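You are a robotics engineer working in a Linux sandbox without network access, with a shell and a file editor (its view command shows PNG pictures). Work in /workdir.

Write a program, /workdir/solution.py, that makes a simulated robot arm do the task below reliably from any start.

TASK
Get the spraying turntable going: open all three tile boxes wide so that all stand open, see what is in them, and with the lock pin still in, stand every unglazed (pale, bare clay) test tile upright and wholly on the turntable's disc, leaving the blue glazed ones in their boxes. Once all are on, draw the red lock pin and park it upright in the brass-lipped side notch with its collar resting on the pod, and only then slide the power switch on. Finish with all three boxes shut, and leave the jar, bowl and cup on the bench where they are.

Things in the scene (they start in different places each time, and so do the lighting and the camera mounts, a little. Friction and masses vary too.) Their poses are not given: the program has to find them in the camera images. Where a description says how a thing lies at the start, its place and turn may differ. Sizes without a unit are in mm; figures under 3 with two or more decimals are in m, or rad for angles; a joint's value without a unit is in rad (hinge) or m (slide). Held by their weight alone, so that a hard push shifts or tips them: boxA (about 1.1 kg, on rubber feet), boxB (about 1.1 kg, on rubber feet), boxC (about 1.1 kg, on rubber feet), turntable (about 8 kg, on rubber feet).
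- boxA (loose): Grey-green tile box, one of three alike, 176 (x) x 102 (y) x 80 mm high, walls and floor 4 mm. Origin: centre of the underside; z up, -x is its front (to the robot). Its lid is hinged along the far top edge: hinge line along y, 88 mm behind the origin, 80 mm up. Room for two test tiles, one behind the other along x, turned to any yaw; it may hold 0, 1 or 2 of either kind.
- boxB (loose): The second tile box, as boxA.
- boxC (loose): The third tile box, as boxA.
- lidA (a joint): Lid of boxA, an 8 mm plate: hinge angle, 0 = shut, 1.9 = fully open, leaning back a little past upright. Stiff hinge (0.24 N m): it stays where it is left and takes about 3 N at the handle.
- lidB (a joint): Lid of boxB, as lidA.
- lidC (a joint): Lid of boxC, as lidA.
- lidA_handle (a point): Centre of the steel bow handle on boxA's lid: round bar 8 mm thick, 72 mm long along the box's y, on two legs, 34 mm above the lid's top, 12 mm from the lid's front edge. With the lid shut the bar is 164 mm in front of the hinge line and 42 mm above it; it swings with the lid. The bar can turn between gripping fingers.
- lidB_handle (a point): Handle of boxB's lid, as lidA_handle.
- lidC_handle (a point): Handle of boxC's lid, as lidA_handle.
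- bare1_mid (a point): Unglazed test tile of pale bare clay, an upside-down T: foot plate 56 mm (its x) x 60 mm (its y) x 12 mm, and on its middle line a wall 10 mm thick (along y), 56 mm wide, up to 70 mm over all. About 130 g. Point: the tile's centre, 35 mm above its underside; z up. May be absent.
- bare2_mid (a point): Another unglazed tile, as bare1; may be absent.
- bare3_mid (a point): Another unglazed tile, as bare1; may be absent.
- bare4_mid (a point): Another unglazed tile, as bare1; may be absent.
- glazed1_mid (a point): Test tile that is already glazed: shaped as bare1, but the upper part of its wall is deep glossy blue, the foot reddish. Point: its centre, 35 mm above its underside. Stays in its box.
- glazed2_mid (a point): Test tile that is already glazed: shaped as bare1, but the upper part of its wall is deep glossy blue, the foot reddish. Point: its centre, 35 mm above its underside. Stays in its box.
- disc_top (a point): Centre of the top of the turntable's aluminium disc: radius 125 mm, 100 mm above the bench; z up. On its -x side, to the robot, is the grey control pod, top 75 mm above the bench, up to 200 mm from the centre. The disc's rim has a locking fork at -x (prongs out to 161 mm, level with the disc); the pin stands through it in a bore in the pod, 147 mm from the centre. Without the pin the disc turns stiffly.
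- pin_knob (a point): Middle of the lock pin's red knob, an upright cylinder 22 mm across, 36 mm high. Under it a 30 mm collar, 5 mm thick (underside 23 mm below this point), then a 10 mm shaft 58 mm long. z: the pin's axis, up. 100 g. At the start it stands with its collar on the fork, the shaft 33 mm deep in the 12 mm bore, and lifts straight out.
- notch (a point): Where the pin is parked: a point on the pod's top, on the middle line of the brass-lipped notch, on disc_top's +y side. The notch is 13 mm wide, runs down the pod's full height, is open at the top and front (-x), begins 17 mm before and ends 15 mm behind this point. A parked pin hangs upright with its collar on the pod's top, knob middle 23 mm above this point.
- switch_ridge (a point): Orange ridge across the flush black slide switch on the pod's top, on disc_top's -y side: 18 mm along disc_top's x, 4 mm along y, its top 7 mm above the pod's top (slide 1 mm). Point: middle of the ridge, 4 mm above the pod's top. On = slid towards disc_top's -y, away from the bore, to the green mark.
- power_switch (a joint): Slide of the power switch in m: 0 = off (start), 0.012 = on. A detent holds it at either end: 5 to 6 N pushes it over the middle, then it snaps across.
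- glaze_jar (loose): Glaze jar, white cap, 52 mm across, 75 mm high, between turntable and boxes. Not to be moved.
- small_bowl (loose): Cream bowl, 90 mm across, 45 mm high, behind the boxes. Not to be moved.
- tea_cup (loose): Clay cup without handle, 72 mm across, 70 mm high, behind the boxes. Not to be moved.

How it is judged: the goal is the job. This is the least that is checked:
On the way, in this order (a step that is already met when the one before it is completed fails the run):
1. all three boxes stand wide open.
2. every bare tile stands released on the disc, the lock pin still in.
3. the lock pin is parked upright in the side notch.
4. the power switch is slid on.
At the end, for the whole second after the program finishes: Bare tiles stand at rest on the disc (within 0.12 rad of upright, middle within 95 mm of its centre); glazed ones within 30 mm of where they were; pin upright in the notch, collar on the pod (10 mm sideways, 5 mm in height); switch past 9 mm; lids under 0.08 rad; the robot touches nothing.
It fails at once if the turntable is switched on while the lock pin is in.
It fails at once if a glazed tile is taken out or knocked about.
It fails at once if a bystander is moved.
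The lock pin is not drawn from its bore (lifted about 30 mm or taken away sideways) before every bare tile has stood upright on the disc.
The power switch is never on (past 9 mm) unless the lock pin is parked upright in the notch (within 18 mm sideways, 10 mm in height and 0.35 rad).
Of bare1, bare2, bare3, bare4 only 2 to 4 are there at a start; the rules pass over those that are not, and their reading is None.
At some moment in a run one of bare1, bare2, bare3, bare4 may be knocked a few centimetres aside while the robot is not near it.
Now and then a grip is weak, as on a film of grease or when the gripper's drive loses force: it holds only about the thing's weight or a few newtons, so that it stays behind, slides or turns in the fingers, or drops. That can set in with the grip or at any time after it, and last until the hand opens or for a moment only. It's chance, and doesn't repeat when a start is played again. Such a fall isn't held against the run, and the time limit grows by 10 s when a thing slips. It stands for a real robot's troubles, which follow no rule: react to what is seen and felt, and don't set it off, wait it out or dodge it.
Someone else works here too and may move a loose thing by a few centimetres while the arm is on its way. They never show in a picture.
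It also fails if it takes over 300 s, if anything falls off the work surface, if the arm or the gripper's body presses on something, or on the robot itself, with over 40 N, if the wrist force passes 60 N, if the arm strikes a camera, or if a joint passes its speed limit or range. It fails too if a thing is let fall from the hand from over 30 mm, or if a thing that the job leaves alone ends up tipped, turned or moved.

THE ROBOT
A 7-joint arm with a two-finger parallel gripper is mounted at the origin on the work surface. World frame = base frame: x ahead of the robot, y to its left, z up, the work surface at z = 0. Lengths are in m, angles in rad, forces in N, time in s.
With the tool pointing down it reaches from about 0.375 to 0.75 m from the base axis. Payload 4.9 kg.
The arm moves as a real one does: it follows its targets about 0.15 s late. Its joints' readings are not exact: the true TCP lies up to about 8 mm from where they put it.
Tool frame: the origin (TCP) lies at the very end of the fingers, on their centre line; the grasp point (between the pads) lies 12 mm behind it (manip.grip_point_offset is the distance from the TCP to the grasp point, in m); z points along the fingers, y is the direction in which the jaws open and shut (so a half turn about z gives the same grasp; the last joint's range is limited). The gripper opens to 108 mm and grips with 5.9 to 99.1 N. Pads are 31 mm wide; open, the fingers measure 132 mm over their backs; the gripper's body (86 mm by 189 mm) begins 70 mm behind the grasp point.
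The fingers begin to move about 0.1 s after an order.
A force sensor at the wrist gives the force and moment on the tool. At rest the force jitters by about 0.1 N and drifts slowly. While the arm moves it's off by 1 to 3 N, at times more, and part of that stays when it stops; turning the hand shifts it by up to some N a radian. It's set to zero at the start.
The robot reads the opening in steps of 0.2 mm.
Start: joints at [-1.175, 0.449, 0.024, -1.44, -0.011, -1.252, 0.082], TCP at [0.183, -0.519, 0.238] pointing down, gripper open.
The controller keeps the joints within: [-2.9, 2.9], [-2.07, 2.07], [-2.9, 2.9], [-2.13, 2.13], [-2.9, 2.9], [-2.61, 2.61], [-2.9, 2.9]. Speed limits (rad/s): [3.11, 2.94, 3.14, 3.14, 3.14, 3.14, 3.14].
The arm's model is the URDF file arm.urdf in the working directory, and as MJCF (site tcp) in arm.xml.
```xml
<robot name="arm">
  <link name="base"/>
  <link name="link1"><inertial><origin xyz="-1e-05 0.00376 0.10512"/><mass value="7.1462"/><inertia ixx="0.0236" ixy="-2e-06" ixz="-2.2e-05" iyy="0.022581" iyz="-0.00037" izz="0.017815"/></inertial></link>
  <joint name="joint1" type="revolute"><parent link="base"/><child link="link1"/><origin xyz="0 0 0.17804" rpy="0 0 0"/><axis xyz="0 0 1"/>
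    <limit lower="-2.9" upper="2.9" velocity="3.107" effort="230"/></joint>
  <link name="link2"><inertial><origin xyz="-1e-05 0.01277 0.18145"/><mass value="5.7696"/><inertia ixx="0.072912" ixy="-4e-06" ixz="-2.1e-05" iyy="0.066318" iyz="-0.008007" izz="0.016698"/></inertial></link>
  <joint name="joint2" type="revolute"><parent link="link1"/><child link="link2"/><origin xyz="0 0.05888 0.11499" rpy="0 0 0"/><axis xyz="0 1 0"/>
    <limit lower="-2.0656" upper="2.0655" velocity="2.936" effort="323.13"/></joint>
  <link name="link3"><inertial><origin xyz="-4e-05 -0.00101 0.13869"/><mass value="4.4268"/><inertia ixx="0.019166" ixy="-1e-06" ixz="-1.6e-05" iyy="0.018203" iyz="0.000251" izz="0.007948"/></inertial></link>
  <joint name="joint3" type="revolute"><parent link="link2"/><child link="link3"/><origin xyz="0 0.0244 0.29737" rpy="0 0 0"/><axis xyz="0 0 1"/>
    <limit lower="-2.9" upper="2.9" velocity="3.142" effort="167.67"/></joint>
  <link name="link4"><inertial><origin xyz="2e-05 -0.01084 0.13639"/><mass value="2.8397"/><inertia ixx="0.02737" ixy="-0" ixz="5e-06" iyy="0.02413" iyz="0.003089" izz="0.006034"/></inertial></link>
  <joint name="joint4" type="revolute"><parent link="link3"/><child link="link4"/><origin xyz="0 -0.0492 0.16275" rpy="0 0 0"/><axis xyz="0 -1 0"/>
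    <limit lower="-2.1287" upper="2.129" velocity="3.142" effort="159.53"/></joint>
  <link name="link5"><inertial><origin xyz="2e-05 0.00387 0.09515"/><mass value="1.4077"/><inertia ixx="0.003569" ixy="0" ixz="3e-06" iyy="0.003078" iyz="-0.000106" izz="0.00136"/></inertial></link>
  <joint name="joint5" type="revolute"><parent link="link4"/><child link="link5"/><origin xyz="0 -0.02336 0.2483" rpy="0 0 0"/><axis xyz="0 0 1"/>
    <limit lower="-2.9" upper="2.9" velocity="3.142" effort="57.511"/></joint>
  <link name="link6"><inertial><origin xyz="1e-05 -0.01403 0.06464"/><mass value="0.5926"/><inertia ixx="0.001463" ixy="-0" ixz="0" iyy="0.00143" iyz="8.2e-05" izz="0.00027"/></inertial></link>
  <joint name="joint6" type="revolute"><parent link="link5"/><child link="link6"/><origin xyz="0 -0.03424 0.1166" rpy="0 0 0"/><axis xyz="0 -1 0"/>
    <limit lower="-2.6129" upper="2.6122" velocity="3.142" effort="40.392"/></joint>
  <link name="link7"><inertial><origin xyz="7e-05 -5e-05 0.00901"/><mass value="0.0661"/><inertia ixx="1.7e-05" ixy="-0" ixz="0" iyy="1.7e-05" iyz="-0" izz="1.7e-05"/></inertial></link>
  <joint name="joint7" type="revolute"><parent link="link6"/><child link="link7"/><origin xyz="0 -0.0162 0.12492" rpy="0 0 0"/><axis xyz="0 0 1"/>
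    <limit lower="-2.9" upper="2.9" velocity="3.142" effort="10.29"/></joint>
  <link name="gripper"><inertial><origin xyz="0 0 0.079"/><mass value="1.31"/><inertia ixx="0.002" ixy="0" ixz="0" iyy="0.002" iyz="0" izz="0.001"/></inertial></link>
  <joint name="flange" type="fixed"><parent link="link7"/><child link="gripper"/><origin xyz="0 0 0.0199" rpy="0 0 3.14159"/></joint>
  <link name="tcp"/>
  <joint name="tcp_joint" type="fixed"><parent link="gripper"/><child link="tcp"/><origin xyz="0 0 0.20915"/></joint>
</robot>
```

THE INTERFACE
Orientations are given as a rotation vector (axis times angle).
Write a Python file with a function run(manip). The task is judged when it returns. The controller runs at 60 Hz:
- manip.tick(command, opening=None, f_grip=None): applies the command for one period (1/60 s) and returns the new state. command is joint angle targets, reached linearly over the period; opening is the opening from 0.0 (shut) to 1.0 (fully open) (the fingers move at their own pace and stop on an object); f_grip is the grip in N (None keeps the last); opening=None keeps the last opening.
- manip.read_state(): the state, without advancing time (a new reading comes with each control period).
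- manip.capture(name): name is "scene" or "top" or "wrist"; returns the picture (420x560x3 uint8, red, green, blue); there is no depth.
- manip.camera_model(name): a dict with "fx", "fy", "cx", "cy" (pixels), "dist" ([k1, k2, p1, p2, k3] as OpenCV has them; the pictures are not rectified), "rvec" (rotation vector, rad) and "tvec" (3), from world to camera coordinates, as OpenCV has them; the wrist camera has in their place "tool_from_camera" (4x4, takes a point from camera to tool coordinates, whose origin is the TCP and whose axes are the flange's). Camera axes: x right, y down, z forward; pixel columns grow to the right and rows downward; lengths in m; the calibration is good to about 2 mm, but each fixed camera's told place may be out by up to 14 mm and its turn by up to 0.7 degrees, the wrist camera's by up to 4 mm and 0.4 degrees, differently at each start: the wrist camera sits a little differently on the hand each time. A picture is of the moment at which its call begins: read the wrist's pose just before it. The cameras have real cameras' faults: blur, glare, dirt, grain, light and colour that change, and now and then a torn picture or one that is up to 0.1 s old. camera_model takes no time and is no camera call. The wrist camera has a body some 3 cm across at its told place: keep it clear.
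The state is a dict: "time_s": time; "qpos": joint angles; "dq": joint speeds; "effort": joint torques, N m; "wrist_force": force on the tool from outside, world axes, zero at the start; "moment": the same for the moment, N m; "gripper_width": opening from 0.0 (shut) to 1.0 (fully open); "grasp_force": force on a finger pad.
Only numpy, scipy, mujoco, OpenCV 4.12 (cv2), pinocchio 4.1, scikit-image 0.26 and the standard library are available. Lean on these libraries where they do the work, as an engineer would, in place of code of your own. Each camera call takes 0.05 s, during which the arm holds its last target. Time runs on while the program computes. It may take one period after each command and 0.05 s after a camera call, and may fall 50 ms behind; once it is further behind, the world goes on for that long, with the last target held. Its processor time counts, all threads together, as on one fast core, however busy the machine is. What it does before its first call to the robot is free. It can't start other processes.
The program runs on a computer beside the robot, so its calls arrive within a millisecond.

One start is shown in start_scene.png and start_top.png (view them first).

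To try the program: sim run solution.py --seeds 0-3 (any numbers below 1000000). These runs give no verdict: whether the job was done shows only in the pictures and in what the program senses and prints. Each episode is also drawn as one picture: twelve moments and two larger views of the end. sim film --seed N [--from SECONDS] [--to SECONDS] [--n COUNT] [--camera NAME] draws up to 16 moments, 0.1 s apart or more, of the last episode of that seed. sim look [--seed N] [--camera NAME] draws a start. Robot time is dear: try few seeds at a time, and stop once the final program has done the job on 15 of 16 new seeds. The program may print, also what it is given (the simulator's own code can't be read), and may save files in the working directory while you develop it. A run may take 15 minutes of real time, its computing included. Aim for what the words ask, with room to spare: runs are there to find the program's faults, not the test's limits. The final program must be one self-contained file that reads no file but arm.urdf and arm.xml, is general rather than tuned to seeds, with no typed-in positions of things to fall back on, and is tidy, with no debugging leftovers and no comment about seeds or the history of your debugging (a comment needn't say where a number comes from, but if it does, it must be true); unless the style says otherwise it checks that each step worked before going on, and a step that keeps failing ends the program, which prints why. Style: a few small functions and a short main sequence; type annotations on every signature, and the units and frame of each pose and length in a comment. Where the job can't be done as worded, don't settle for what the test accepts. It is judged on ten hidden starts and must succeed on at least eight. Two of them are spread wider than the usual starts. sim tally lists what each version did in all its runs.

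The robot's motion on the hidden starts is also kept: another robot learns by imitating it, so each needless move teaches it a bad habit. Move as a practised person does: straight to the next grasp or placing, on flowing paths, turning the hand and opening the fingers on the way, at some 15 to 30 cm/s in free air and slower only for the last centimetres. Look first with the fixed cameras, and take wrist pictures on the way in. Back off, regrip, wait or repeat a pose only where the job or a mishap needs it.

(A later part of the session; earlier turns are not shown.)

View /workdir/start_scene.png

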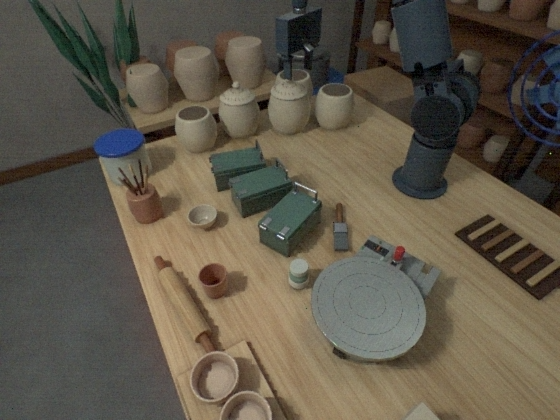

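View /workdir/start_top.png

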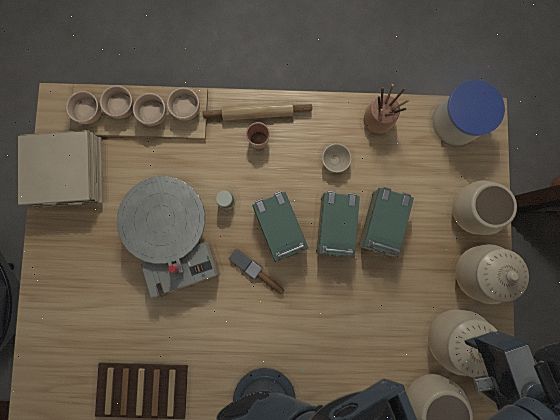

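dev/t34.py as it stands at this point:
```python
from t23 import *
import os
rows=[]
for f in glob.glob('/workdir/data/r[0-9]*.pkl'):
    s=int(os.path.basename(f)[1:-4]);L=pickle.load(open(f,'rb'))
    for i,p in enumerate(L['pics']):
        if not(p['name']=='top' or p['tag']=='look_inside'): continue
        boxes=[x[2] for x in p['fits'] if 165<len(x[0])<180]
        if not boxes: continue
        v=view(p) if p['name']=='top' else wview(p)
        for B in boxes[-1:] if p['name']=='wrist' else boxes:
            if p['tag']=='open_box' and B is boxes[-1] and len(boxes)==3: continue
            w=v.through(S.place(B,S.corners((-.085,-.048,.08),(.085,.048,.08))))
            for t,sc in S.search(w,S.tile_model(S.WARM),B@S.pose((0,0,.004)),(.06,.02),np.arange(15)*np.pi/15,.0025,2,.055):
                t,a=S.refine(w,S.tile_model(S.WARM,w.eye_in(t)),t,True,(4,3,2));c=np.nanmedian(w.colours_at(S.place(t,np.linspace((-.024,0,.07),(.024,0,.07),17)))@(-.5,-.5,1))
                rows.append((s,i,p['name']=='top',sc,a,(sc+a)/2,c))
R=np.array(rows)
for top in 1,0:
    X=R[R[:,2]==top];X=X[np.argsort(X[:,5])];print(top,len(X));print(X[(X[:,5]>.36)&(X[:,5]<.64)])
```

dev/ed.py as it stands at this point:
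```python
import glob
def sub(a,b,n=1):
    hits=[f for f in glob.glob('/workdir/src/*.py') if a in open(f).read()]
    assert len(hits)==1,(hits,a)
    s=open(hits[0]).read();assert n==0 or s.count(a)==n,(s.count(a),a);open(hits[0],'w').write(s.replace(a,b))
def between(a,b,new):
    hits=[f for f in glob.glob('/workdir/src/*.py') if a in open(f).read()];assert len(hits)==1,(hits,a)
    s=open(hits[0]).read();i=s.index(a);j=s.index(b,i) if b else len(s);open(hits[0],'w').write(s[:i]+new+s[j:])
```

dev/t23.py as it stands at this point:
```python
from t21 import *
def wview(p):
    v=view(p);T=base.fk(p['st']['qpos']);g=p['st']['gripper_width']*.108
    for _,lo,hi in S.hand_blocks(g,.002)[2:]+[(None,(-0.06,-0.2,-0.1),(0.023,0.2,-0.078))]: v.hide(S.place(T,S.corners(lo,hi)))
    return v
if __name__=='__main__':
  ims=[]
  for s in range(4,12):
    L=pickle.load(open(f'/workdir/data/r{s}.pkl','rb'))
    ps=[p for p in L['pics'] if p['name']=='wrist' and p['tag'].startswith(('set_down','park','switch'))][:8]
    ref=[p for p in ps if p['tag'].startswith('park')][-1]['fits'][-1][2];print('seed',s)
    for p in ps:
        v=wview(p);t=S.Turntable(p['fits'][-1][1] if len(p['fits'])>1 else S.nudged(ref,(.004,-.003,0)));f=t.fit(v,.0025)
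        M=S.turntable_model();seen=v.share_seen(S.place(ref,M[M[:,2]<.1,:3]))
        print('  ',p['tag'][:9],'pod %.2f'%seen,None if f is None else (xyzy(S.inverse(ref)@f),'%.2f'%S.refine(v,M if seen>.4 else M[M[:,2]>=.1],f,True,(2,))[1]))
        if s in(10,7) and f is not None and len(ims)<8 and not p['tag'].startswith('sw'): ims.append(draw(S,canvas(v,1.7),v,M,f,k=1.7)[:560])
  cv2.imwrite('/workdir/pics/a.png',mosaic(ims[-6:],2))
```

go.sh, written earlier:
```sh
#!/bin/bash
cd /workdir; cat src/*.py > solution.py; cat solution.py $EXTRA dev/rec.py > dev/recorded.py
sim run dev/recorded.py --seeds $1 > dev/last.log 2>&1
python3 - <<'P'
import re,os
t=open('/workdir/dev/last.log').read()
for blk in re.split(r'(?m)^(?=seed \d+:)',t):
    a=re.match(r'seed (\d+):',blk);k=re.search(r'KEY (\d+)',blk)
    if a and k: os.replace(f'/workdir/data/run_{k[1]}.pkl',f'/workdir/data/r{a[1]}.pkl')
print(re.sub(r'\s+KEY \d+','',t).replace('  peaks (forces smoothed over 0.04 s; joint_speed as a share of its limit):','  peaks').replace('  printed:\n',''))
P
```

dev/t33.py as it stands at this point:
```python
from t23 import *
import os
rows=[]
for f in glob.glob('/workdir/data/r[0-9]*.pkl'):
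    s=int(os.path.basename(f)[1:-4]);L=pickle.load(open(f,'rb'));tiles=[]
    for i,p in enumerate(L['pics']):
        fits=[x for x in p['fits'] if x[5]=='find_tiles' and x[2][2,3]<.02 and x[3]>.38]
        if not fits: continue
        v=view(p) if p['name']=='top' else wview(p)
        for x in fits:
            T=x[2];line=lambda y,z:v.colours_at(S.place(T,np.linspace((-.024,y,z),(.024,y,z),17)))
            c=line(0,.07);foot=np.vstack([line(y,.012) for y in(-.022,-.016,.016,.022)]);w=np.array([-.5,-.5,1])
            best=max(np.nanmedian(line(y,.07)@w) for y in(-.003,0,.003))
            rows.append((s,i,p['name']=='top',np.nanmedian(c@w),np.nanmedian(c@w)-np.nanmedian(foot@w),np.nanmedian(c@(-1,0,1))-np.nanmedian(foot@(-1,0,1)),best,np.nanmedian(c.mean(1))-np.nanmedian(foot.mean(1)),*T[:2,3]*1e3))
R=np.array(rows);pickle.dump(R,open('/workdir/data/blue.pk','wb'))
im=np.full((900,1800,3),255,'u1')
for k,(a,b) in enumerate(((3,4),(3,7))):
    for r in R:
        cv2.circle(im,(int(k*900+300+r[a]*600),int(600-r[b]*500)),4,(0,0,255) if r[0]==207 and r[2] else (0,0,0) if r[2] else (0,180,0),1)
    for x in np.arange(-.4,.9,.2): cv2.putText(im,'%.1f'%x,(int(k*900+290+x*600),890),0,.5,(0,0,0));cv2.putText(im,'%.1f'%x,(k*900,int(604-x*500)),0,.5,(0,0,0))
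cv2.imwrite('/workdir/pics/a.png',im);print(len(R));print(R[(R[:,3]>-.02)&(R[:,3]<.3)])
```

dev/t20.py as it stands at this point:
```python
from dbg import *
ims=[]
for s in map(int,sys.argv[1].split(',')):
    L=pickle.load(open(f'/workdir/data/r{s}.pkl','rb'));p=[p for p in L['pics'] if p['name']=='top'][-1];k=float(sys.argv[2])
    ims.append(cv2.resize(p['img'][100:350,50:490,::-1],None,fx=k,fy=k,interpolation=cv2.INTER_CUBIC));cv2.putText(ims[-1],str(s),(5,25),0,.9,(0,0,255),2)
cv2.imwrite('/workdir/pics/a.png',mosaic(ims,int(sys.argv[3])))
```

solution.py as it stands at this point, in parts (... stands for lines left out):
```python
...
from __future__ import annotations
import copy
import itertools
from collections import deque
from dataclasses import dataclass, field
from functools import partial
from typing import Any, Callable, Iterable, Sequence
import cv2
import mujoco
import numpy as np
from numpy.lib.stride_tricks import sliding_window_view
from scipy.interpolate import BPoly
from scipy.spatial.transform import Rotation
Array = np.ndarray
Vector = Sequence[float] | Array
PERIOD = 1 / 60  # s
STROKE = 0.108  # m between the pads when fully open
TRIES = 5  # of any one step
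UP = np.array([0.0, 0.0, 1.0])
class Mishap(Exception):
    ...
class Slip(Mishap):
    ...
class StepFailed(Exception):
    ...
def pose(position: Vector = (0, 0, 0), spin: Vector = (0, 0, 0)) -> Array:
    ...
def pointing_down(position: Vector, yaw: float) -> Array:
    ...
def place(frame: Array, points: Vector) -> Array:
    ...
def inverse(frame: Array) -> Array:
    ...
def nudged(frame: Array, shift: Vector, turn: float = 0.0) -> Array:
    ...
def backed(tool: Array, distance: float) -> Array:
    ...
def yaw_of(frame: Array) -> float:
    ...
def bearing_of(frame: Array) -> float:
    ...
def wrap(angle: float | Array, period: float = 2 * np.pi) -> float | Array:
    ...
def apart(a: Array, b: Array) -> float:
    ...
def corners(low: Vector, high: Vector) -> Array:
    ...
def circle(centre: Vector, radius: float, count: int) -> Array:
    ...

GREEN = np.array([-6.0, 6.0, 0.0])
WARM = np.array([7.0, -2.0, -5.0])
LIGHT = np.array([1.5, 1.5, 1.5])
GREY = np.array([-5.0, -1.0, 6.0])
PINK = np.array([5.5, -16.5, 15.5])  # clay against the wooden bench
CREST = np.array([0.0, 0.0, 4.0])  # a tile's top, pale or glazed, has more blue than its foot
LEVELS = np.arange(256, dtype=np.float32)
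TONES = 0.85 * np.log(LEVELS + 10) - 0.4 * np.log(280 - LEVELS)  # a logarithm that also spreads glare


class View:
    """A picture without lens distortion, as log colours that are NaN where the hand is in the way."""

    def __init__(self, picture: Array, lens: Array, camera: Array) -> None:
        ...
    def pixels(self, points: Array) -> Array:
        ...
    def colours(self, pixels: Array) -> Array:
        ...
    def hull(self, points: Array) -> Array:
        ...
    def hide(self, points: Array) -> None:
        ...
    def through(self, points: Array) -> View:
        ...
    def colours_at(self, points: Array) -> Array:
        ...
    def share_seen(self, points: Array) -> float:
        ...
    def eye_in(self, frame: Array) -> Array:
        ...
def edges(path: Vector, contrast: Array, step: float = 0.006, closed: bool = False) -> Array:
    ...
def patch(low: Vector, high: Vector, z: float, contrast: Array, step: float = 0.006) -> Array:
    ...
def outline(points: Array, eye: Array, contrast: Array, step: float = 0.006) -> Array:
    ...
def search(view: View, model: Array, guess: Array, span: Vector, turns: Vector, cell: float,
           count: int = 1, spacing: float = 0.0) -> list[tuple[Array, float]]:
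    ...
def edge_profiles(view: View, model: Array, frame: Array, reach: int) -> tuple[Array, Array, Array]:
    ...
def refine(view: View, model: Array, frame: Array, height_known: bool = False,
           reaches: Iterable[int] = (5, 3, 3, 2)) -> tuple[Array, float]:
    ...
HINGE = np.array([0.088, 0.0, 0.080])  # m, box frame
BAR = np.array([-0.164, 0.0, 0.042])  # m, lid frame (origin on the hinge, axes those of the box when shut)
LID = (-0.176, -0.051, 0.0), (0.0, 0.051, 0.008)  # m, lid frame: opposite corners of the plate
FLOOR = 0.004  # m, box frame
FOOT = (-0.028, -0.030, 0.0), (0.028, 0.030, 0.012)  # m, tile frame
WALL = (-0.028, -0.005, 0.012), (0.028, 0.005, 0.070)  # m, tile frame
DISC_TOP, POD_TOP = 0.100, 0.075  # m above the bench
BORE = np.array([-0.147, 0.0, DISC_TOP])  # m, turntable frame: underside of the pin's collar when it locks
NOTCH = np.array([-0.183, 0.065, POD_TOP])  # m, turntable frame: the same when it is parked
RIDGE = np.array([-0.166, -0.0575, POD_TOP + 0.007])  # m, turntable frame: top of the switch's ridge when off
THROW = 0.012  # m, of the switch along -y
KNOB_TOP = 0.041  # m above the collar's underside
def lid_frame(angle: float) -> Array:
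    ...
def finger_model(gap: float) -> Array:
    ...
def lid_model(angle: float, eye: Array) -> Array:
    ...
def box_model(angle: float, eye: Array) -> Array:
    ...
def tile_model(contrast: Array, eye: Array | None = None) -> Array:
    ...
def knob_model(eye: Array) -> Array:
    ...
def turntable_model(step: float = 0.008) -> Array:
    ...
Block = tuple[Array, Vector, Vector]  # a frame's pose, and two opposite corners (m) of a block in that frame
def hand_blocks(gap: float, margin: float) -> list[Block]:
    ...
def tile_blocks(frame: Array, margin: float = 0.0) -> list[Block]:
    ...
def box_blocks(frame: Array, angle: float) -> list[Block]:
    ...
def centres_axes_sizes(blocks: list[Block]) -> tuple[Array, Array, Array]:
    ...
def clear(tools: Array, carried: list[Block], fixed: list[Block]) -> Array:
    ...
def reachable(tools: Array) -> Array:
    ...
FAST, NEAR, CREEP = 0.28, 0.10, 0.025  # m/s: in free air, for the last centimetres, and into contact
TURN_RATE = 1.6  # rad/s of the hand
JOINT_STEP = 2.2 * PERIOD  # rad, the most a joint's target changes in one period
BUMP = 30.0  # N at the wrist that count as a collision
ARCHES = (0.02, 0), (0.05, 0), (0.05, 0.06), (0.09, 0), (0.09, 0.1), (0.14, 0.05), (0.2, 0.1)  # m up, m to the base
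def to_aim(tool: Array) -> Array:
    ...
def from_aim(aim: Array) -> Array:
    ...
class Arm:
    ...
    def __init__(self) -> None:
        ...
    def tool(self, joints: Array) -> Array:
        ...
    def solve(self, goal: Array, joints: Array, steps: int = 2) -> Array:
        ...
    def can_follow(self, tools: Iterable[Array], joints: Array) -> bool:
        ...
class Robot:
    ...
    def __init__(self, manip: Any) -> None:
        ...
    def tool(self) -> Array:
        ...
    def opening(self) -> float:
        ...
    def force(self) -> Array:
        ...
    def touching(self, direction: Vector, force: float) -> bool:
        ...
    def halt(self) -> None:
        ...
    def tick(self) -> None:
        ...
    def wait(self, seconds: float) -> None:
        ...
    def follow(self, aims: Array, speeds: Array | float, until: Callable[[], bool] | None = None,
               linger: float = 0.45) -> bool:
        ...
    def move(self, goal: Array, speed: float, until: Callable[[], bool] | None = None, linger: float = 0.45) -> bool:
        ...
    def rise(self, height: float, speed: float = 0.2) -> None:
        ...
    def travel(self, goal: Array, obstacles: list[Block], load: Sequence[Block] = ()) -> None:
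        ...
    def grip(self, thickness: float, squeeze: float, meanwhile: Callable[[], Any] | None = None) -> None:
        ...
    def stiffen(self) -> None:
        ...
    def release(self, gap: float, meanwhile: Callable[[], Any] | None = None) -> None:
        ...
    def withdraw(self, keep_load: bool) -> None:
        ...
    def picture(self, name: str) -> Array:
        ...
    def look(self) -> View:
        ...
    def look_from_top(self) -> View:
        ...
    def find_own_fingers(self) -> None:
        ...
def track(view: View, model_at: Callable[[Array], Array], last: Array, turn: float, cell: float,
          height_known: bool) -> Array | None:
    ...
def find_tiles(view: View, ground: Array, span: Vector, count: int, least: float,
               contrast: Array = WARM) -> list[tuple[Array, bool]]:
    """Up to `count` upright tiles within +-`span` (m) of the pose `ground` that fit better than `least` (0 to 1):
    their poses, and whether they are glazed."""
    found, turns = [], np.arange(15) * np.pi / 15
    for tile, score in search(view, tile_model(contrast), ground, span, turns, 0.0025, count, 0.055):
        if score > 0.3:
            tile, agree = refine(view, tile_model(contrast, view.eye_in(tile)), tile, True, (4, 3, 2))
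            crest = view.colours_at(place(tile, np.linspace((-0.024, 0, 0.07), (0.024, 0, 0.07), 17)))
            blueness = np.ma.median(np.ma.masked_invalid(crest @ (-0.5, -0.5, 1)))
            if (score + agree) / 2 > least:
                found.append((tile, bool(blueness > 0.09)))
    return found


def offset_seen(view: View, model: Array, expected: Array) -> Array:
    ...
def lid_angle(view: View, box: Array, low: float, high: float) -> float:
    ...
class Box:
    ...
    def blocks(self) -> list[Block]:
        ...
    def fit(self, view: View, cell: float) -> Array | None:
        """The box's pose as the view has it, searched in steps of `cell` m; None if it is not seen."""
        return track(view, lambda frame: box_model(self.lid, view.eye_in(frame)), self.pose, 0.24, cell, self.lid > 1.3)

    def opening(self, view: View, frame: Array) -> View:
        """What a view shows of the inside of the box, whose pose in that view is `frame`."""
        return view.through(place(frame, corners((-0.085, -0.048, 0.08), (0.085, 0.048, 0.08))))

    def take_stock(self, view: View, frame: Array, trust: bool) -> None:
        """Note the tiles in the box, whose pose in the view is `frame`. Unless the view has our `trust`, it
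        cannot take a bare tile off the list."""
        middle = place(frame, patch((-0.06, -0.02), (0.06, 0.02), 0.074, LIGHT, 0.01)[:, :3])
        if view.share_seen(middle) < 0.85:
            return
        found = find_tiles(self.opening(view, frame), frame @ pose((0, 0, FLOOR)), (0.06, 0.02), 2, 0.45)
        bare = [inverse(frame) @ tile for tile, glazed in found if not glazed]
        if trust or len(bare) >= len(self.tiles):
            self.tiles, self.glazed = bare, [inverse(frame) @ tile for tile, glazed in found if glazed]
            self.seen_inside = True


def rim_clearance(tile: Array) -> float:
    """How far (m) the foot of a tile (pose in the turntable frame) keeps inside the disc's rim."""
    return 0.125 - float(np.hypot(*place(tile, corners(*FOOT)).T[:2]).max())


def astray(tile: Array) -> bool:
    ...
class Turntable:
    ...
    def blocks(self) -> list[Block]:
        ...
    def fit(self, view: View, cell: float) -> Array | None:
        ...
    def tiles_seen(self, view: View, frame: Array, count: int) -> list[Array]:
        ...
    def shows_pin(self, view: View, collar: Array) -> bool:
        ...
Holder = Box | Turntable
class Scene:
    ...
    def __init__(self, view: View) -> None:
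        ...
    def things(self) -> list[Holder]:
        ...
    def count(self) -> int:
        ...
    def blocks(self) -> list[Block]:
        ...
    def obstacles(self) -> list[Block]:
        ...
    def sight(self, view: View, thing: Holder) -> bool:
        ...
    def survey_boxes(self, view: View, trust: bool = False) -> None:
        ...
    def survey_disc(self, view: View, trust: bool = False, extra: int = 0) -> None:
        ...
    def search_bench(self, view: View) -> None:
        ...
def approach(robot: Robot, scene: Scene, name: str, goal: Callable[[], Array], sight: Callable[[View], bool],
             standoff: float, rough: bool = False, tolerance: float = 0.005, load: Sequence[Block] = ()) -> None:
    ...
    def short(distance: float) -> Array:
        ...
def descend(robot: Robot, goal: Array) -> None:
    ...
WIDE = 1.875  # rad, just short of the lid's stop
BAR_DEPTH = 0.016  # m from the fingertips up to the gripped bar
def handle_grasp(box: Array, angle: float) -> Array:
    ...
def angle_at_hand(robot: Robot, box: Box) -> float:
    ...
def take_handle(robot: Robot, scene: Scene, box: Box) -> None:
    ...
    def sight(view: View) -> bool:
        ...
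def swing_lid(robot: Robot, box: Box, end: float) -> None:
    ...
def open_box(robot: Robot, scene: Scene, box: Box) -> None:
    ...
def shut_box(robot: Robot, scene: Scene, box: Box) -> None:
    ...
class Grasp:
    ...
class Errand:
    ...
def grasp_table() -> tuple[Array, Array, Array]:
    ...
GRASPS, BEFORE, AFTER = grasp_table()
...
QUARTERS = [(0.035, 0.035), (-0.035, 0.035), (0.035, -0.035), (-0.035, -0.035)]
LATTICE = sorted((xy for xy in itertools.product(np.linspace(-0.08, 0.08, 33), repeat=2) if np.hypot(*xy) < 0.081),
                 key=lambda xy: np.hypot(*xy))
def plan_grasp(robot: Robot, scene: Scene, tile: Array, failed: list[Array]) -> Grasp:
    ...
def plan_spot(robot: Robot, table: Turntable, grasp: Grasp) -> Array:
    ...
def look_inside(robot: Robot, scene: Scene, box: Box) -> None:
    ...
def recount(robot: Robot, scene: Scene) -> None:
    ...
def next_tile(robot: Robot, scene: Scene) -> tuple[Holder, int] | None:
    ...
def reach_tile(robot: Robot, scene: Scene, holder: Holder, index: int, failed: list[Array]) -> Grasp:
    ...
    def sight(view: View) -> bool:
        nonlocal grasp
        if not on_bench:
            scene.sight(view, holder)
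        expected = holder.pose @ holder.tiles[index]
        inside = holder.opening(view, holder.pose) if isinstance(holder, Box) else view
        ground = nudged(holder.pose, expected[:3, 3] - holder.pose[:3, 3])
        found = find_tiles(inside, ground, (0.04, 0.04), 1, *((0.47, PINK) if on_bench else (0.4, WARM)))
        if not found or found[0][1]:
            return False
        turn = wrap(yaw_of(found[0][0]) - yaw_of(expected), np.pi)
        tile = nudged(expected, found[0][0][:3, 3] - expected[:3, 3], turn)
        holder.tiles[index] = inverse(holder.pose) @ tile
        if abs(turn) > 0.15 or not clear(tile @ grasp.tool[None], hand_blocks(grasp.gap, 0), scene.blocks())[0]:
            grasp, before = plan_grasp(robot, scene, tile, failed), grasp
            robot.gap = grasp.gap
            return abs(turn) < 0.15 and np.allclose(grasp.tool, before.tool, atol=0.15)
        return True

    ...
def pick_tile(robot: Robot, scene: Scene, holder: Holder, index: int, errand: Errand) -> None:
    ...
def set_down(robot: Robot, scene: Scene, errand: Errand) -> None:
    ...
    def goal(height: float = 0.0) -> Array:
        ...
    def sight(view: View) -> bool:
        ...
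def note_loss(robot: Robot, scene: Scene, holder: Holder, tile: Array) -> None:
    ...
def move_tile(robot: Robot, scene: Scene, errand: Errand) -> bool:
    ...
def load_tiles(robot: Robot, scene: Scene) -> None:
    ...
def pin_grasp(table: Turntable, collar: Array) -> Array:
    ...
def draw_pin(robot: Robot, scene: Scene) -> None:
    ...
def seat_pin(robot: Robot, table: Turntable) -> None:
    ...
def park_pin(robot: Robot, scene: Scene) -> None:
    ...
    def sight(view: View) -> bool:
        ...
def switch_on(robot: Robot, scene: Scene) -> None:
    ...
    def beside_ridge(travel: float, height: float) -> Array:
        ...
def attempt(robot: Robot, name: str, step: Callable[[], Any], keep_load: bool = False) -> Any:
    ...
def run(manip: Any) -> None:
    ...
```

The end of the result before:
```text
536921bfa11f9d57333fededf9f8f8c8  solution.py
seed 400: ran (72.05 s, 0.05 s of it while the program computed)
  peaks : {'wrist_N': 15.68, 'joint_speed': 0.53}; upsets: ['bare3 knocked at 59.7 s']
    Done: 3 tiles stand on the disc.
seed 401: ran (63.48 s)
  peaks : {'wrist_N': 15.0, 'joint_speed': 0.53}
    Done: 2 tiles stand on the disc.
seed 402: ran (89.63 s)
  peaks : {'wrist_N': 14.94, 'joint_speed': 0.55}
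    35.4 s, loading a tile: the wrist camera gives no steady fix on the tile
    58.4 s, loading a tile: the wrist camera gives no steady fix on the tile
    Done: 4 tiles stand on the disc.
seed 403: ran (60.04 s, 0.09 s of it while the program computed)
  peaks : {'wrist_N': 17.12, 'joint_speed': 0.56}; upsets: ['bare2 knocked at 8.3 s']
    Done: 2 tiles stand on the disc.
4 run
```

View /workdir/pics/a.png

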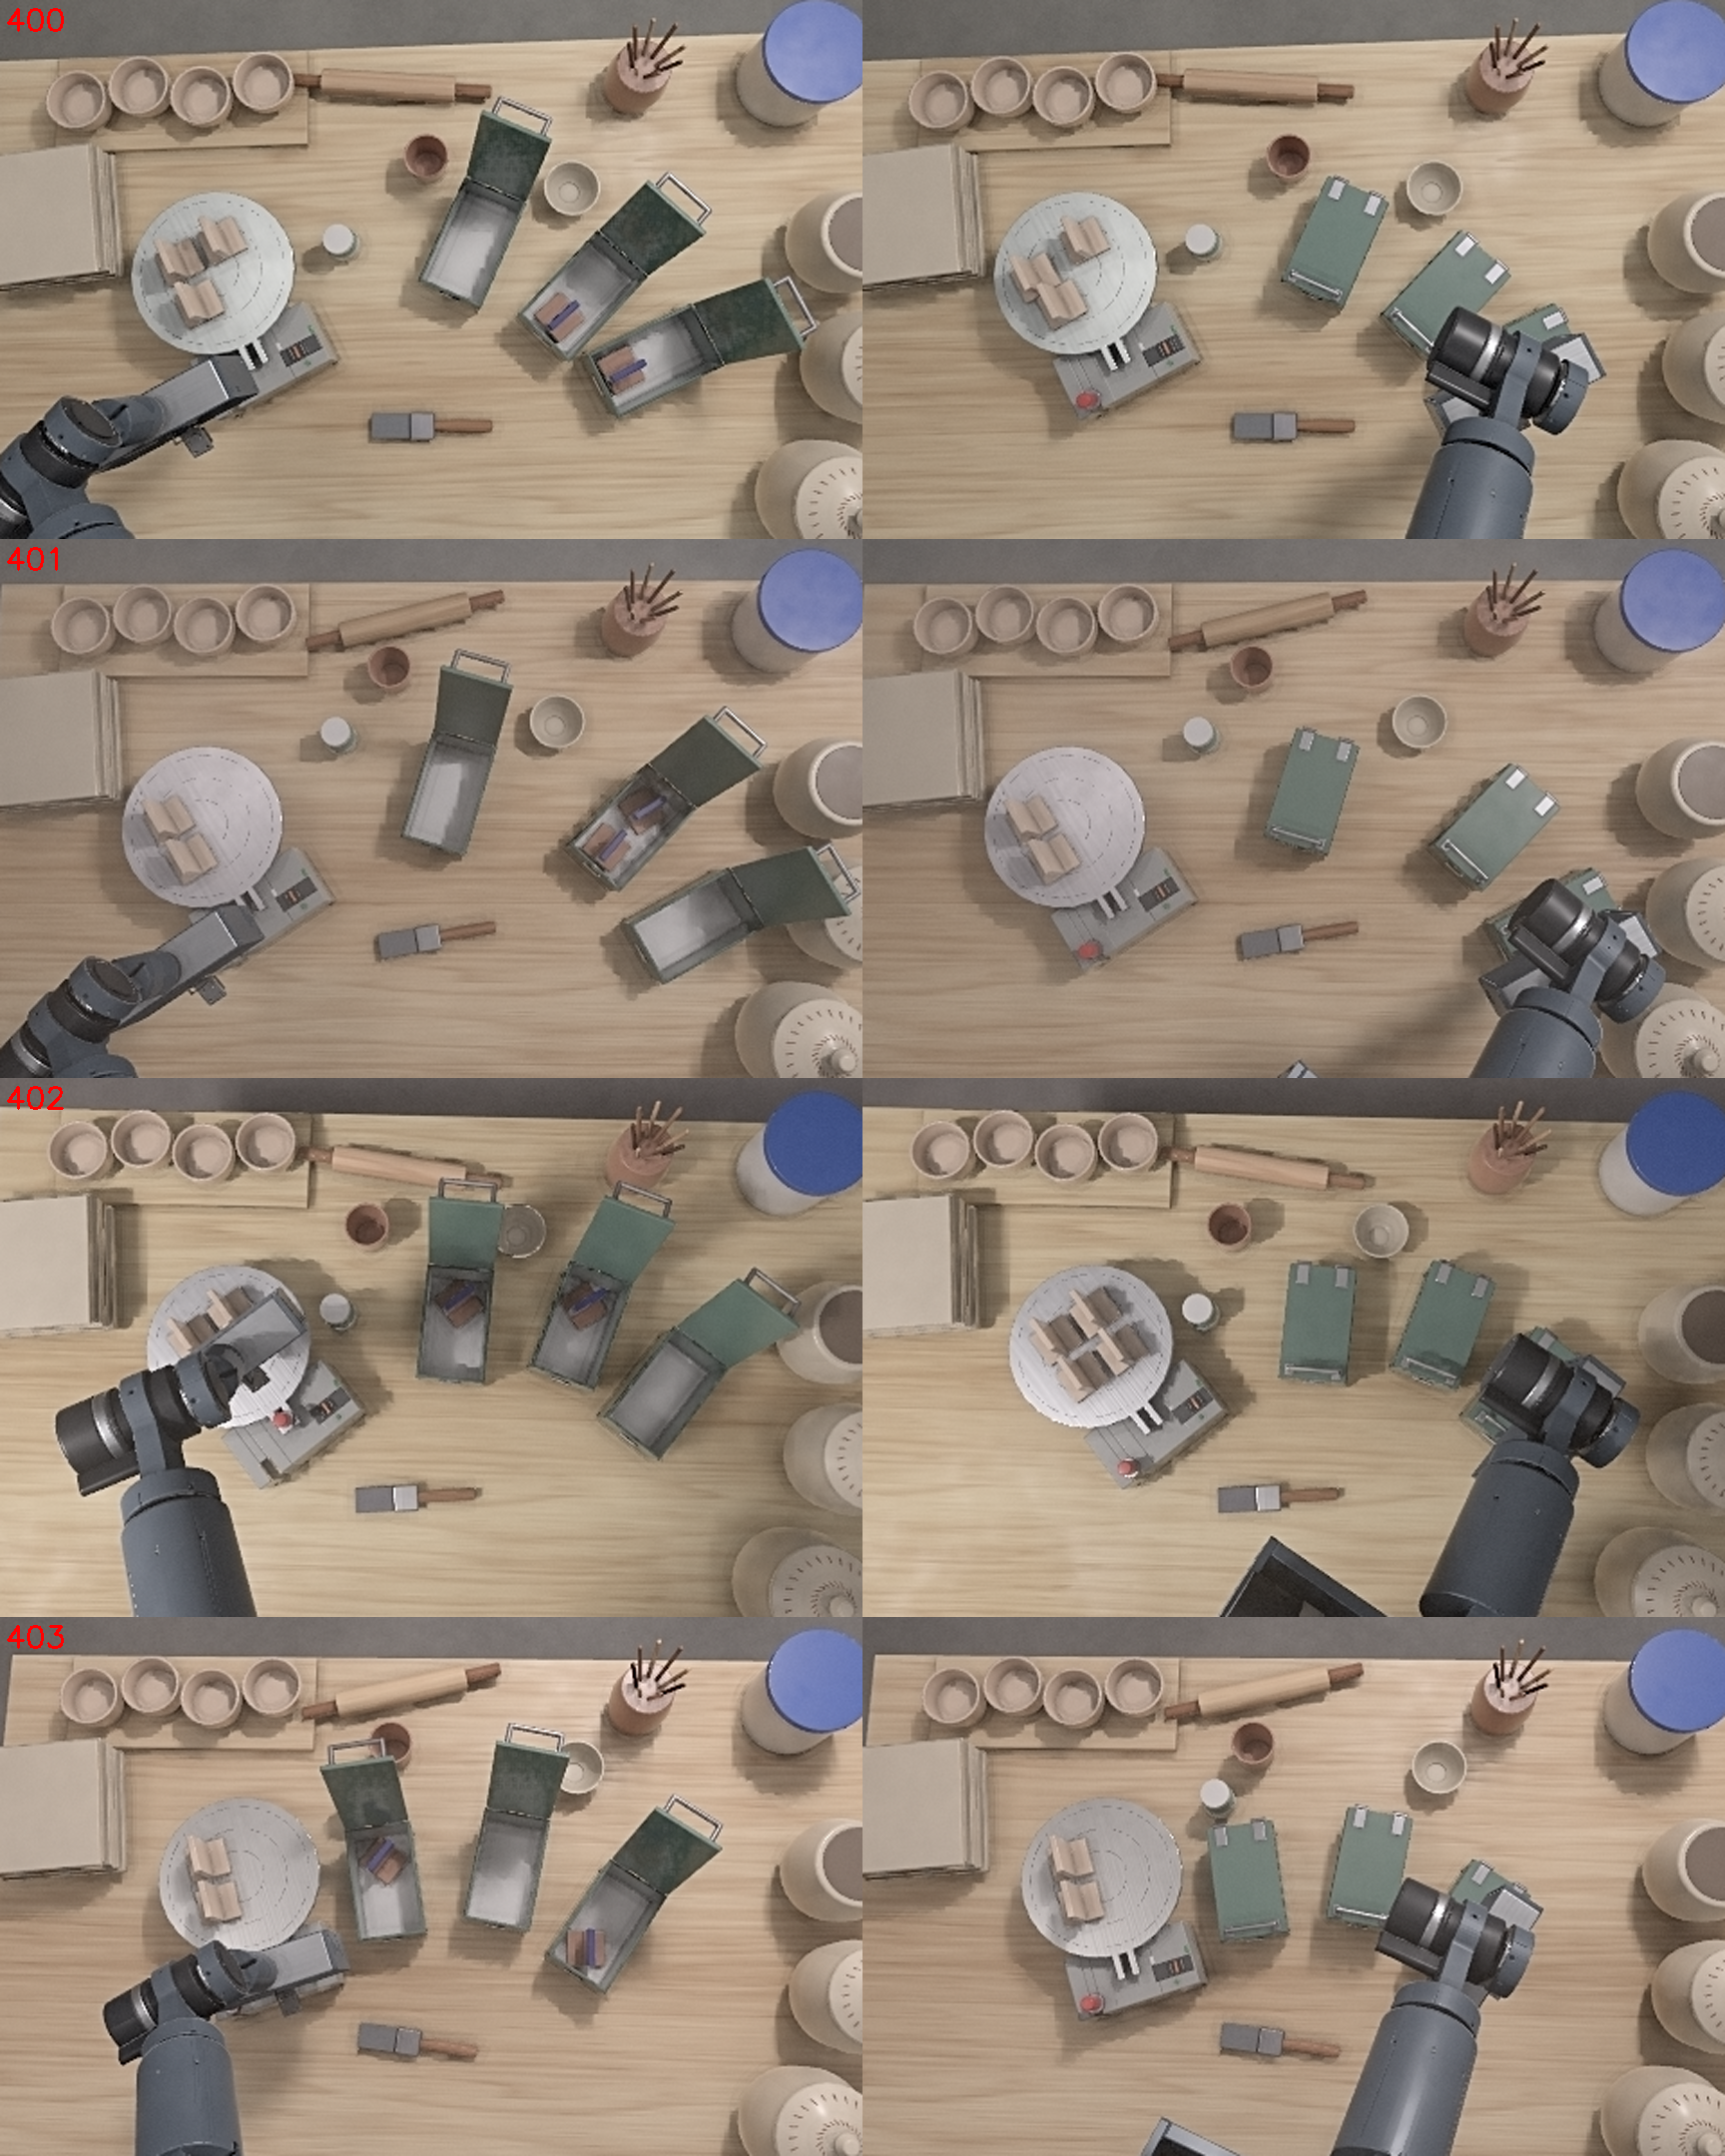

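```bash
cd /workdir && dev/go.sh 402 | cut -c1-200; python3 dev/show.py 402 ev 15 66| grep -E 'plan_g|find_tiles ->.*[bG] |MISHAP in pick_tile:|n=72' | cut -c1-130 | head -90; cd dev; python3 t33.py 2>/dev/null | grep -v '207\.'; python3 t34.py 2>/dev/null | grep 402
```

```text
seed 402: ran (84.58 s, 0.25 s of it while the program computed)
  peaks {'wrist_N': 15.48, 'joint_speed': 0.62}
    35.0 s, loading a tile: the wrist camera gives no steady fix on the tile
    Done: 4 tiles stand on the disc.
seed 402 drawn, picture: /workdir/pics/film_80_402.png
1 run

 16.20    pic8 top fit n=72 (497.8 -378.7 4.9 18.5) score [0.78, 0.67] agree 0.81
 16.20    pic8 top fit n=72 (435.7 -327.2 4.9 -13.1) score [0.78, 0.67] agree 0.77
 16.20 find_tiles -> (40.9 -1.0 -0.0 57.0)b (-39.8 0.7 0.0 25.4)b [8 ms]
 16.20    pic8 top fit n=72 (531.3 -204.4 4.9 -18.1) score [0.84, 0.76] agree 0.87
 16.20    pic8 top fit n=72 (609.3 -236.4 4.9 124.7) score [0.84, 0.76] agree 0.80
 16.20 find_tiles -> (-43.3 3.8 0.0 3.0)b (41.0 2.1 -0.0 145.8)G [8 ms]
 17.90    pic9 wrist fit n=72 (622.7 -37.1 5.1 130.6) score [0.9, 0.85] agree 0.61
 17.90    pic9 wrist fit n=72 (539.9 -30.2 5.1 158.7) score [0.9, 0.85] agree 0.87
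 17.90 find_tiles -> (40.4 -1.7 0.0 134.9)G (-42.7 -0.9 -0.0 163.0)b [8 ms]
 17.90 plan_grasp -> tile (539.9 -30.2 5.1 158.7) [0.0, 0.0, 0.0, 180.0, 32.0, 32.0] [8 ms]
 18.80    pic10 wrist fit n=72 (539.3 -30.1 5.1 159.3) score [0.8] agree 0.65
 18.80 find_tiles -> (-0.5 1.4 -0.0 163.2)b [8 ms]
 23.67    pic13 top fit n=72 (496.8 -379.2 4.9 16.8) score [0.78, 0.64] agree 0.79
 23.67    pic13 top fit n=72 (432.5 -325.3 4.9 -15.4) score [0.78, 0.64] agree 0.75
 23.67 find_tiles -> (40.3 -2.7 -0.0 54.9)b (-43.5 0.0 0.0 22.7)b [8 ms]
 23.67    pic13 top fit n=72 (531.4 -204.6 4.9 -17.0) score [0.82, 0.81] agree 0.94
 23.67    pic13 top fit n=72 (607.6 -234.2 4.9 123.7) score [0.82, 0.81] agree 0.75
 23.67 find_tiles -> (-43.2 5.3 0.0 3.2)b (38.5 3.9 -0.0 143.9)G [8 ms]
 23.67    pic13 top fit n=72 (612.7 -36.2 5.1 128.6) score [0.31, 0.17] agree 0.56
 24.05 plan_grasp -> tile (547.7 -207.0 4.9 -16.9) [0.0, 0.0, 0.0, 0.0, 32.0, 32.0] [5 ms]
 26.55    pic14 wrist fit n=72 (548.4 -210.9 4.9 -17.0) score [0.89] agree 0.61
 26.55 find_tiles -> (2.1 -2.2 -0.0 2.8)b [4 ms]
 27.60    pic15 top fit n=72 (533.1 360.6 100.9 37.5) score [0.73] agree 0.83
 27.60 find_tiles -> (34.0 33.5 -0.0 -1.9)b [16 ms]
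 31.92    pic17 top fit n=72 (497.9 -378.7 4.9 18.3) score [0.82, 0.72] agree 0.90
 31.92    pic17 top fit n=72 (433.3 -326.3 4.9 -13.1) score [0.82, 0.72] agree 0.84
 31.92 find_tiles -> (41.0 -1.6 -0.0 56.1)b (-42.2 0.2 0.0 24.7)b [4 ms]
 31.92    pic17 top fit n=72 (608.6 -234.6 4.9 125.3) score [0.81, 0.27] agree 0.83
 31.92 find_tiles -> (40.5 3.4 0.0 145.9)G [4 ms]
 31.92    pic17 top fit n=72 (611.6 -36.9 5.1 124.7) score [0.34, 0.18] agree 0.59
 31.92 find_tiles -> (44.1 -3.1 -0.0 129.6)b [4 ms]
 32.30 plan_grasp -> tile (626.1 -39.4 5.1 125.8) [10.0, 0.0, -30.0, 180.0, 32.0, 32.0] [6 ms]
 34.05    pic18 wrist fit n=72 (622.9 -39.4 5.1 131.1) score [0.59] agree 0.65
 34.05 find_tiles -> (-5.3 1.2 -0.0 135.3)G [8 ms]
 34.23    pic19 wrist fit n=72 (622.7 -39.3 5.1 131.2) score [0.58] agree 0.66
 34.23 find_tiles -> (-4.6 1.2 0.0 135.2)G [4 ms]
 34.40    pic20 wrist fit n=72 (622.9 -39.4 5.1 130.3) score [0.5] agree 0.62
 34.40 find_tiles -> (-3.6 1.1 0.0 134.3)G [8 ms]
 34.57    pic21 wrist fit n=72 (622.6 -39.3 5.1 131.0) score [0.47] agree 0.60
 34.57 find_tiles -> (-4.3 1.2 0.0 134.9)G [8 ms]
 34.73    pic22 wrist fit n=72 (622.9 -39.0 5.1 130.6) score [0.48] agree 0.53
 34.73 find_tiles -> (-4.2 1.5 0.0 134.5)G [4 ms]
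 34.90    pic23 wrist fit n=72 (622.8 -39.2 5.1 130.8) score [0.47] agree 0.56
 34.90 find_tiles -> (-4.0 1.3 0.0 134.8)G [8 ms]
 35.05 MISHAP in pick_tile: the wrist camera gives no steady fix on the tile
 37.23    pic24 top fit n=72 (497.3 -378.4 4.9 16.5) score [0.8, 0.66] agree 0.87
 37.23    pic24 top fit n=72 (432.6 -325.9 4.9 -14.4) score [0.8, 0.66] agree 0.80
 37.23 find_tiles -> (40.4 -1.3 -0.0 54.7)b (-43.0 -0.0 0.0 23.8)b [8 ms]
 37.23    pic24 top fit n=72 (608.5 -236.2 4.9 122.6) score [0.81, 0.24] agree 0.85
 37.23 find_tiles -> (40.1 2.4 -0.0 143.2)G [4 ms]
 37.23    pic24 top fit n=72 (608.6 -32.6 5.1 131.2) score [0.54, 0.22] agree 0.78
 37.23 find_tiles -> (40.2 0.8 0.0 136.2)G [4 ms]
 37.23    pic24 top fit n=72 (479.0 318.7 100.9 38.3) score [0.75, 0.66] agree 0.82
 37.23    pic24 top fit n=72 (534.6 362.2 100.9 39.4) score [0.75, 0.66] agree 0.75
 37.23 find_tiles -> (-31.4 36.0 -0.0 -0.9)b (39.2 34.5 -0.0 0.1)b [20 ms]
 37.23 plan_grasp -> tile (451.8 -331.0 4.9 -13.9) [0.0, 0.0, 0.0, 0.0, 32.0, 32.0] [4 ms]
 39.61    pic25 wrist fit n=72 (451.8 -333.2 4.9 -13.2) score [0.88] agree 0.72
 39.61 find_tiles -> (0.8 -1.6 -0.0 24.4)b [4 ms]
 40.66    pic26 top fit n=72 (479.4 318.3 100.9 36.9) score [0.78, 0.69] agree 0.85
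 40.66    pic26 top fit n=72 (535.0 362.8 100.9 40.0) score [0.78, 0.69] agree 0.81
 40.66 find_tiles -> (-33.9 34.9 -0.0 -2.5)b (37.3 34.0 -0.0 0.6)b [16 ms]
 45.69    pic28 top fit n=72 (497.4 -379.1 4.9 17.7) score [0.79, 0.24] agree 0.80
 45.69 find_tiles -> (41.4 -2.1 -0.0 55.8)b [4 ms]
 45.69    pic28 top fit n=72 (607.2 -235.4 4.9 122.3) score [0.78, 0.24] agree 0.72
 45.69 find_tiles -> (38.3 2.5 -0.0 142.8)G [4 ms]
 45.69    pic28 top fit n=72 (604.2 -30.4 5.1 135.6) score [0.38, 0.21] agree 0.61
 45.69 find_tiles -> (36.5 2.4 -0.0 140.6)G [4 ms]
 46.08 plan_grasp -> tile (517.6 -384.6 4.9 18.2) [-10.0, 0.0, -30.0, 0.0, 19.0, 32.0] [5 ms]
 49.06    pic29 wrist fit n=72 (519.3 -384.6 4.9 18.5) score [0.68] agree 0.64
 49.06 find_tiles -> (-2.0 0.4 -0.0 56.0)b [4 ms]
 50.11    pic30 top fit n=72 (479.7 318.5 100.9 37.8) score [0.82, 0.74, 0.71] agree 0.88
 50.11    pic30 top fit n=72 (576.4 305.4 100.9 35.8) score [0.82, 0.74, 0.71] agree 0.88
 50.11    pic30 top fit n=72 (534.4 361.9 100.9 39.3) score [0.82, 0.74, 0.71] agree 0.78
 50.11 find_tiles -> (-33.9 35.2 -0.0 -1.5)b (32.7 -36.1 -0.0 -3.5)b (35.9 34.2 -0.0 0.1)b [20 ms]
 54.98    pic32 top fit n=72 (608.2 -235.2 4.9 123.2) score [0.82, 0.29] agree 0.85
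 54.98 find_tiles -> (39.8 3.1 0.0 144.0)G [4 ms]
 54.98    pic32 top fit n=72 (611.9 -36.4 5.1 130.8) score [0.36, 0.17] agree 0.67
 54.98 find_tiles -> (44.4 -1.7 -0.0 135.6)G [4 ms]
 57.33    pic35 top fit n=72 (575.7 305.3 101.9 38.6) score [0.74, 0.65, 0.62, 0.28] agree 0.82
 57.33    pic35 top fit n=72 (533.8 361.3 101.9 37.8) score [0.74, 0.65, 0.62, 0.28] agree 0.76
 57.33    pic35 top fit n=72 (519.2 260.2 101.9 38.1) score [0.74, 0.65, 0.62, 0.28] agree 0.90
 57.33 find_tiles -> (32.6 -35.5 -0.0 -0.7)b (35.7 34.3 -0.0 -1.5)b (-39.7 -34.7 -0.0 -1.2)b [20 ms]
380
 [ 102.      8.      1.      0.26    0.38    0.44    0.26    0.09  426.8  -420.81]
 [ 102.      9.      0.      0.21    0.47    0.58    0.21    0.05  611.72 -121.32]
 [ 102.     13.      1.      0.24    0.35    0.41    0.24    0.08  426.86 -420.81]
 [ 102.     17.      1.      0.25    0.35    0.41    0.25    0.08  426.87 -420.9 ]
 [ 402.     13.      1.      0.09    0.16    0.19    0.12    0.04  612.68  -36.17]
 [ 402.     17.      1.      0.07    0.15    0.2     0.08    0.03  611.63  -36.89]
 [ 402.     24.      1.      0.15    0.3     0.34    0.15    0.    608.61  -32.56]
 [ 402.     28.      1.      0.1     0.23    0.25    0.1    -0.03  604.17  -30.35]
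 [ 402.     32.      1.      0.13    0.26    0.29    0.13    0.05  611.9   -36.44]
 [   0.      9.      0.      0.      0.25    0.34    0.      0.66  575.65  -72.19]
 [   0.     10.      0.      0.      0.31    0.39    0.      0.43  578.75  -73.37]
 [   0.     20.      0.      0.      0.19    0.24    0.      0.36  661.46  -80.7 ]]
[[402.    28.     1.     0.24   0.49   0.37  -0.02]
 [402.    32.     1.     0.28   0.48   0.38  -0.02]
 [402.    32.     1.     0.29   0.56   0.42   0.  ]
 [402.    13.     1.     0.31   0.56   0.43   0.09]
 [402.    17.     1.     0.34   0.59   0.47   0.07]
 [402.    28.     1.     0.38   0.61   0.49   0.1 ]
 [402.    32.     1.     0.36   0.67   0.51   0.13]
```

```bash
cd /workdir/dev && sed -e 's/np.nanmedian(c.mean(1))-np.nanmedian(foot.mean(1))/np.nanmedian(c.mean(1))/' -e '/^im=np.full/,$d' t33.py > t36.py && cat >> t36.py <<'E'
G=R[:,3]>.04
for k in 0,.03,.05,.07,.1,.13:
    m=R[:,3]-k*R[:,7];print(k,'bare max',np.sort(m[~G])[-4:].round(3),'glazed min',np.sort(m[G])[:4].round(3),'gap %.3f'%(m[G].min()-m[~G].max()))
print('tone bare',np.percentile(R[~G,7],[0,5,50,100]),'glazed',np.percentile(R[G,7],[0,50,95,100]))
E
python3 t36.py 2>/dev/null
```

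```text
0 bare max [-0.03  0.    0.    0.  ] glazed min [0.07 0.09 0.1  0.13] gap 0.069
0.03 bare max [-0.1  -0.1  -0.1  -0.09] glazed min [0.01 0.03 0.04 0.08] gap 0.103
0.05 bare max [-0.17 -0.17 -0.16 -0.14] glazed min [-0.03 -0.01  0.    0.04] gap 0.109
0.07 bare max [-0.24 -0.23 -0.21 -0.18] glazed min [-0.07 -0.04 -0.04  0.  ] gap 0.115
0.1 bare max [-0.3  -0.29 -0.29 -0.25] glazed min [-0.12 -0.1  -0.1  -0.05] gap 0.124
0.13 bare max [-0.37 -0.37 -0.34 -0.32] glazed min [-0.18 -0.15 -0.15 -0.11] gap 0.133
tone bare [1.76 2.05 2.68 3.46] glazed [1.21 1.64 2.19 2.39]
```

```bash
cd /workdir/dev && python3 - <<'E'
from ed import *
sub('''LEVELS = np''','''GLAZE = np.array([-0.523, -0.523, 0.977])  # high where it is blue or dark; bare clay is warm or bright
LEVELS = np''')
sub('''            blueness = np.ma.median(np.ma.masked_invalid(crest @ (-0.5, -0.5, 1)))
            if (score + agree) / 2 > least:
                found.append((tile, bool(blueness > 0.09)))
''','''            if (score + agree) / 2 > least:
                found.append((tile, bool(np.ma.median(np.ma.masked_invalid(crest @ GLAZE)) > -0.07)))
''')
between('''    def take_stock(self''','''def rim_clearance''','''    def pick_out_bare(self, found: list[tuple[Array, bool]], frame: Array) -> list[Array]:
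        """Poses (box frame) of the bare ones of the tiles `found` in a view in which the box has the pose `frame`.
        The glazed ones are remembered, as they stay where they are and may lose their colour in a shadow."""
        bare = []
        for tile, glazed in found:
            tile = inverse(frame) @ tile
            if all(apart(tile, known) > 0.03 for known in self.glazed):
                (self.glazed if glazed else bare).append(tile)
        return bare

    def take_stock(self, view: View, frame: Array, trust: bool) -> None:
        """Note the tiles in the box, whose pose in the view is `frame`. Unless the view has our `trust`, it
        cannot take a bare tile off the list."""
        middle = place(frame, patch((-0.06, -0.02), (0.06, 0.02), 0.074, LIGHT, 0.01)[:, :3])
        if view.share_seen(middle) > 0.85:
            found = find_tiles(self.opening(view, frame), frame @ pose(FLOOR * UP), (0.06, 0.02), 2, 0.5)
            bare = self.pick_out_bare(found, frame)
            if trust or len(bare) >= len(self.tiles):
                self.tiles, self.seen_inside = bare, True


''')
sub('''        if not found or found[0][1]:
            return False
''','''        if not found:
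            return False
        if isinstance(holder, Box) and not holder.pick_out_bare(found, holder.pose):
            raise Mishap("the tile proves to be a glazed one")
''')
E
cd ..; cat src/*.py > solution.py; awk 'length>120' solution.py; cat > dev/t37.py <<'E'
import os;os.chdir('/workdir')
from t23 import *
for s in 207,402,102,11,303:
    L=pickle.load(open(f'/workdir/data/r{s}.pkl','rb'));tops=[p for p in L['pics'] if p['name']=='top']
    sc=S.Scene(view(tops[0]))
    for b in sc.boxes: b.lid=1.86
    out=[]
    for p in tops[1:]:
        if p['tag'] in('set_down','recount'):
            sc.survey_boxes(view(p),True);out.append(' '.join('%db%dG'%(len(b.tiles),len(b.glazed)) for b in sc.boxes))
    print(s,' | '.join(out))
E
cd dev; sed -i 's/^import os;os.chdir.*$/import os,sys;sys.path.insert(0,"\/workdir\/dev");os.chdir("\/workdir")/' t37.py; python3 t37.py; sed -n '/^def reach_tile/,/^def pick_tile/p' ../solution.py
```

```text
207 2b0G 0b1G 1b0G | 2b0G 0b2G 0b0G | 2b0G 0b2G 0b0G | 1b0G 0b2G 0b0G | 0b0G 0b2G 0b0G | 0b0G 0b2G 0b0G | 0b0G 0b2G 0b0G
402 2b0G 1b1G 0b0G | 2b0G 0b1G 0b0G | 2b0G 0b1G 0b1G | 1b0G 0b1G 0b1G | 0b0G 0b1G 0b1G
102 0b1G 1b0G 0b1G | 0b1G 0b0G 0b1G
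11 2b0G 1b0G 0b2G | 2b0G 0b0G 0b2G | 1b0G 0b0G 0b2G | 0b0G 0b0G 0b2G
303 1b1G 0b0G 0b1G | 0b1G 0b0G 0b1G | 0b1G 0b0G 0b1G
def reach_tile(robot: Robot, scene: Scene, holder: Holder, index: int, failed: list[Array]) -> Grasp:
    """Bring the open fingers in front of a tile, planning anew if the wrist camera finds it turned or moved."""
    grasp = plan_grasp(robot, scene, holder.pose @ holder.tiles[index], failed)
    on_bench = holder.tiles[index][2, 3] < FLOOR / 2

    def sight(view: View) -> bool:
        nonlocal grasp
        if not on_bench:
            scene.sight(view, holder)
        expected = holder.pose @ holder.tiles[index]
        inside = holder.opening(view, holder.pose) if isinstance(holder, Box) else view
        ground = nudged(holder.pose, expected[:3, 3] - holder.pose[:3, 3])
        found = find_tiles(inside, ground, (0.04, 0.04), 1, *((0.47, PINK) if on_bench else (0.4, WARM)))
        if not found:
            return False
        if isinstance(holder, Box) and not holder.pick_out_bare(found, holder.pose):
            raise Mishap("the tile proves to be a glazed one")
        turn = wrap(yaw_of(found[0][0]) - yaw_of(expected), np.pi)
        tile = nudged(expected, found[0][0][:3, 3] - expected[:3, 3], turn)
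        holder.tiles[index] = inverse(holder.pose) @ tile
        if abs(turn) > 0.15 or not clear(tile @ grasp.tool[None], hand_blocks(grasp.gap, 0), scene.blocks())[0]:
            grasp, before = plan_grasp(robot, scene, tile, failed), grasp
            robot.gap = grasp.gap
            return abs(turn) < 0.15 and np.allclose(grasp.tool, before.tool, atol=0.15)
        return True

    robot.gap = grasp.gap
    approach(robot, scene, "the tile", lambda: holder.pose @ holder.tiles[index] @ grasp.tool, sight, 0.055)
    return grasp


def pick_tile(robot: Robot, scene: Scene, holder: Holder, index: int, errand: Errand) -> None:
```

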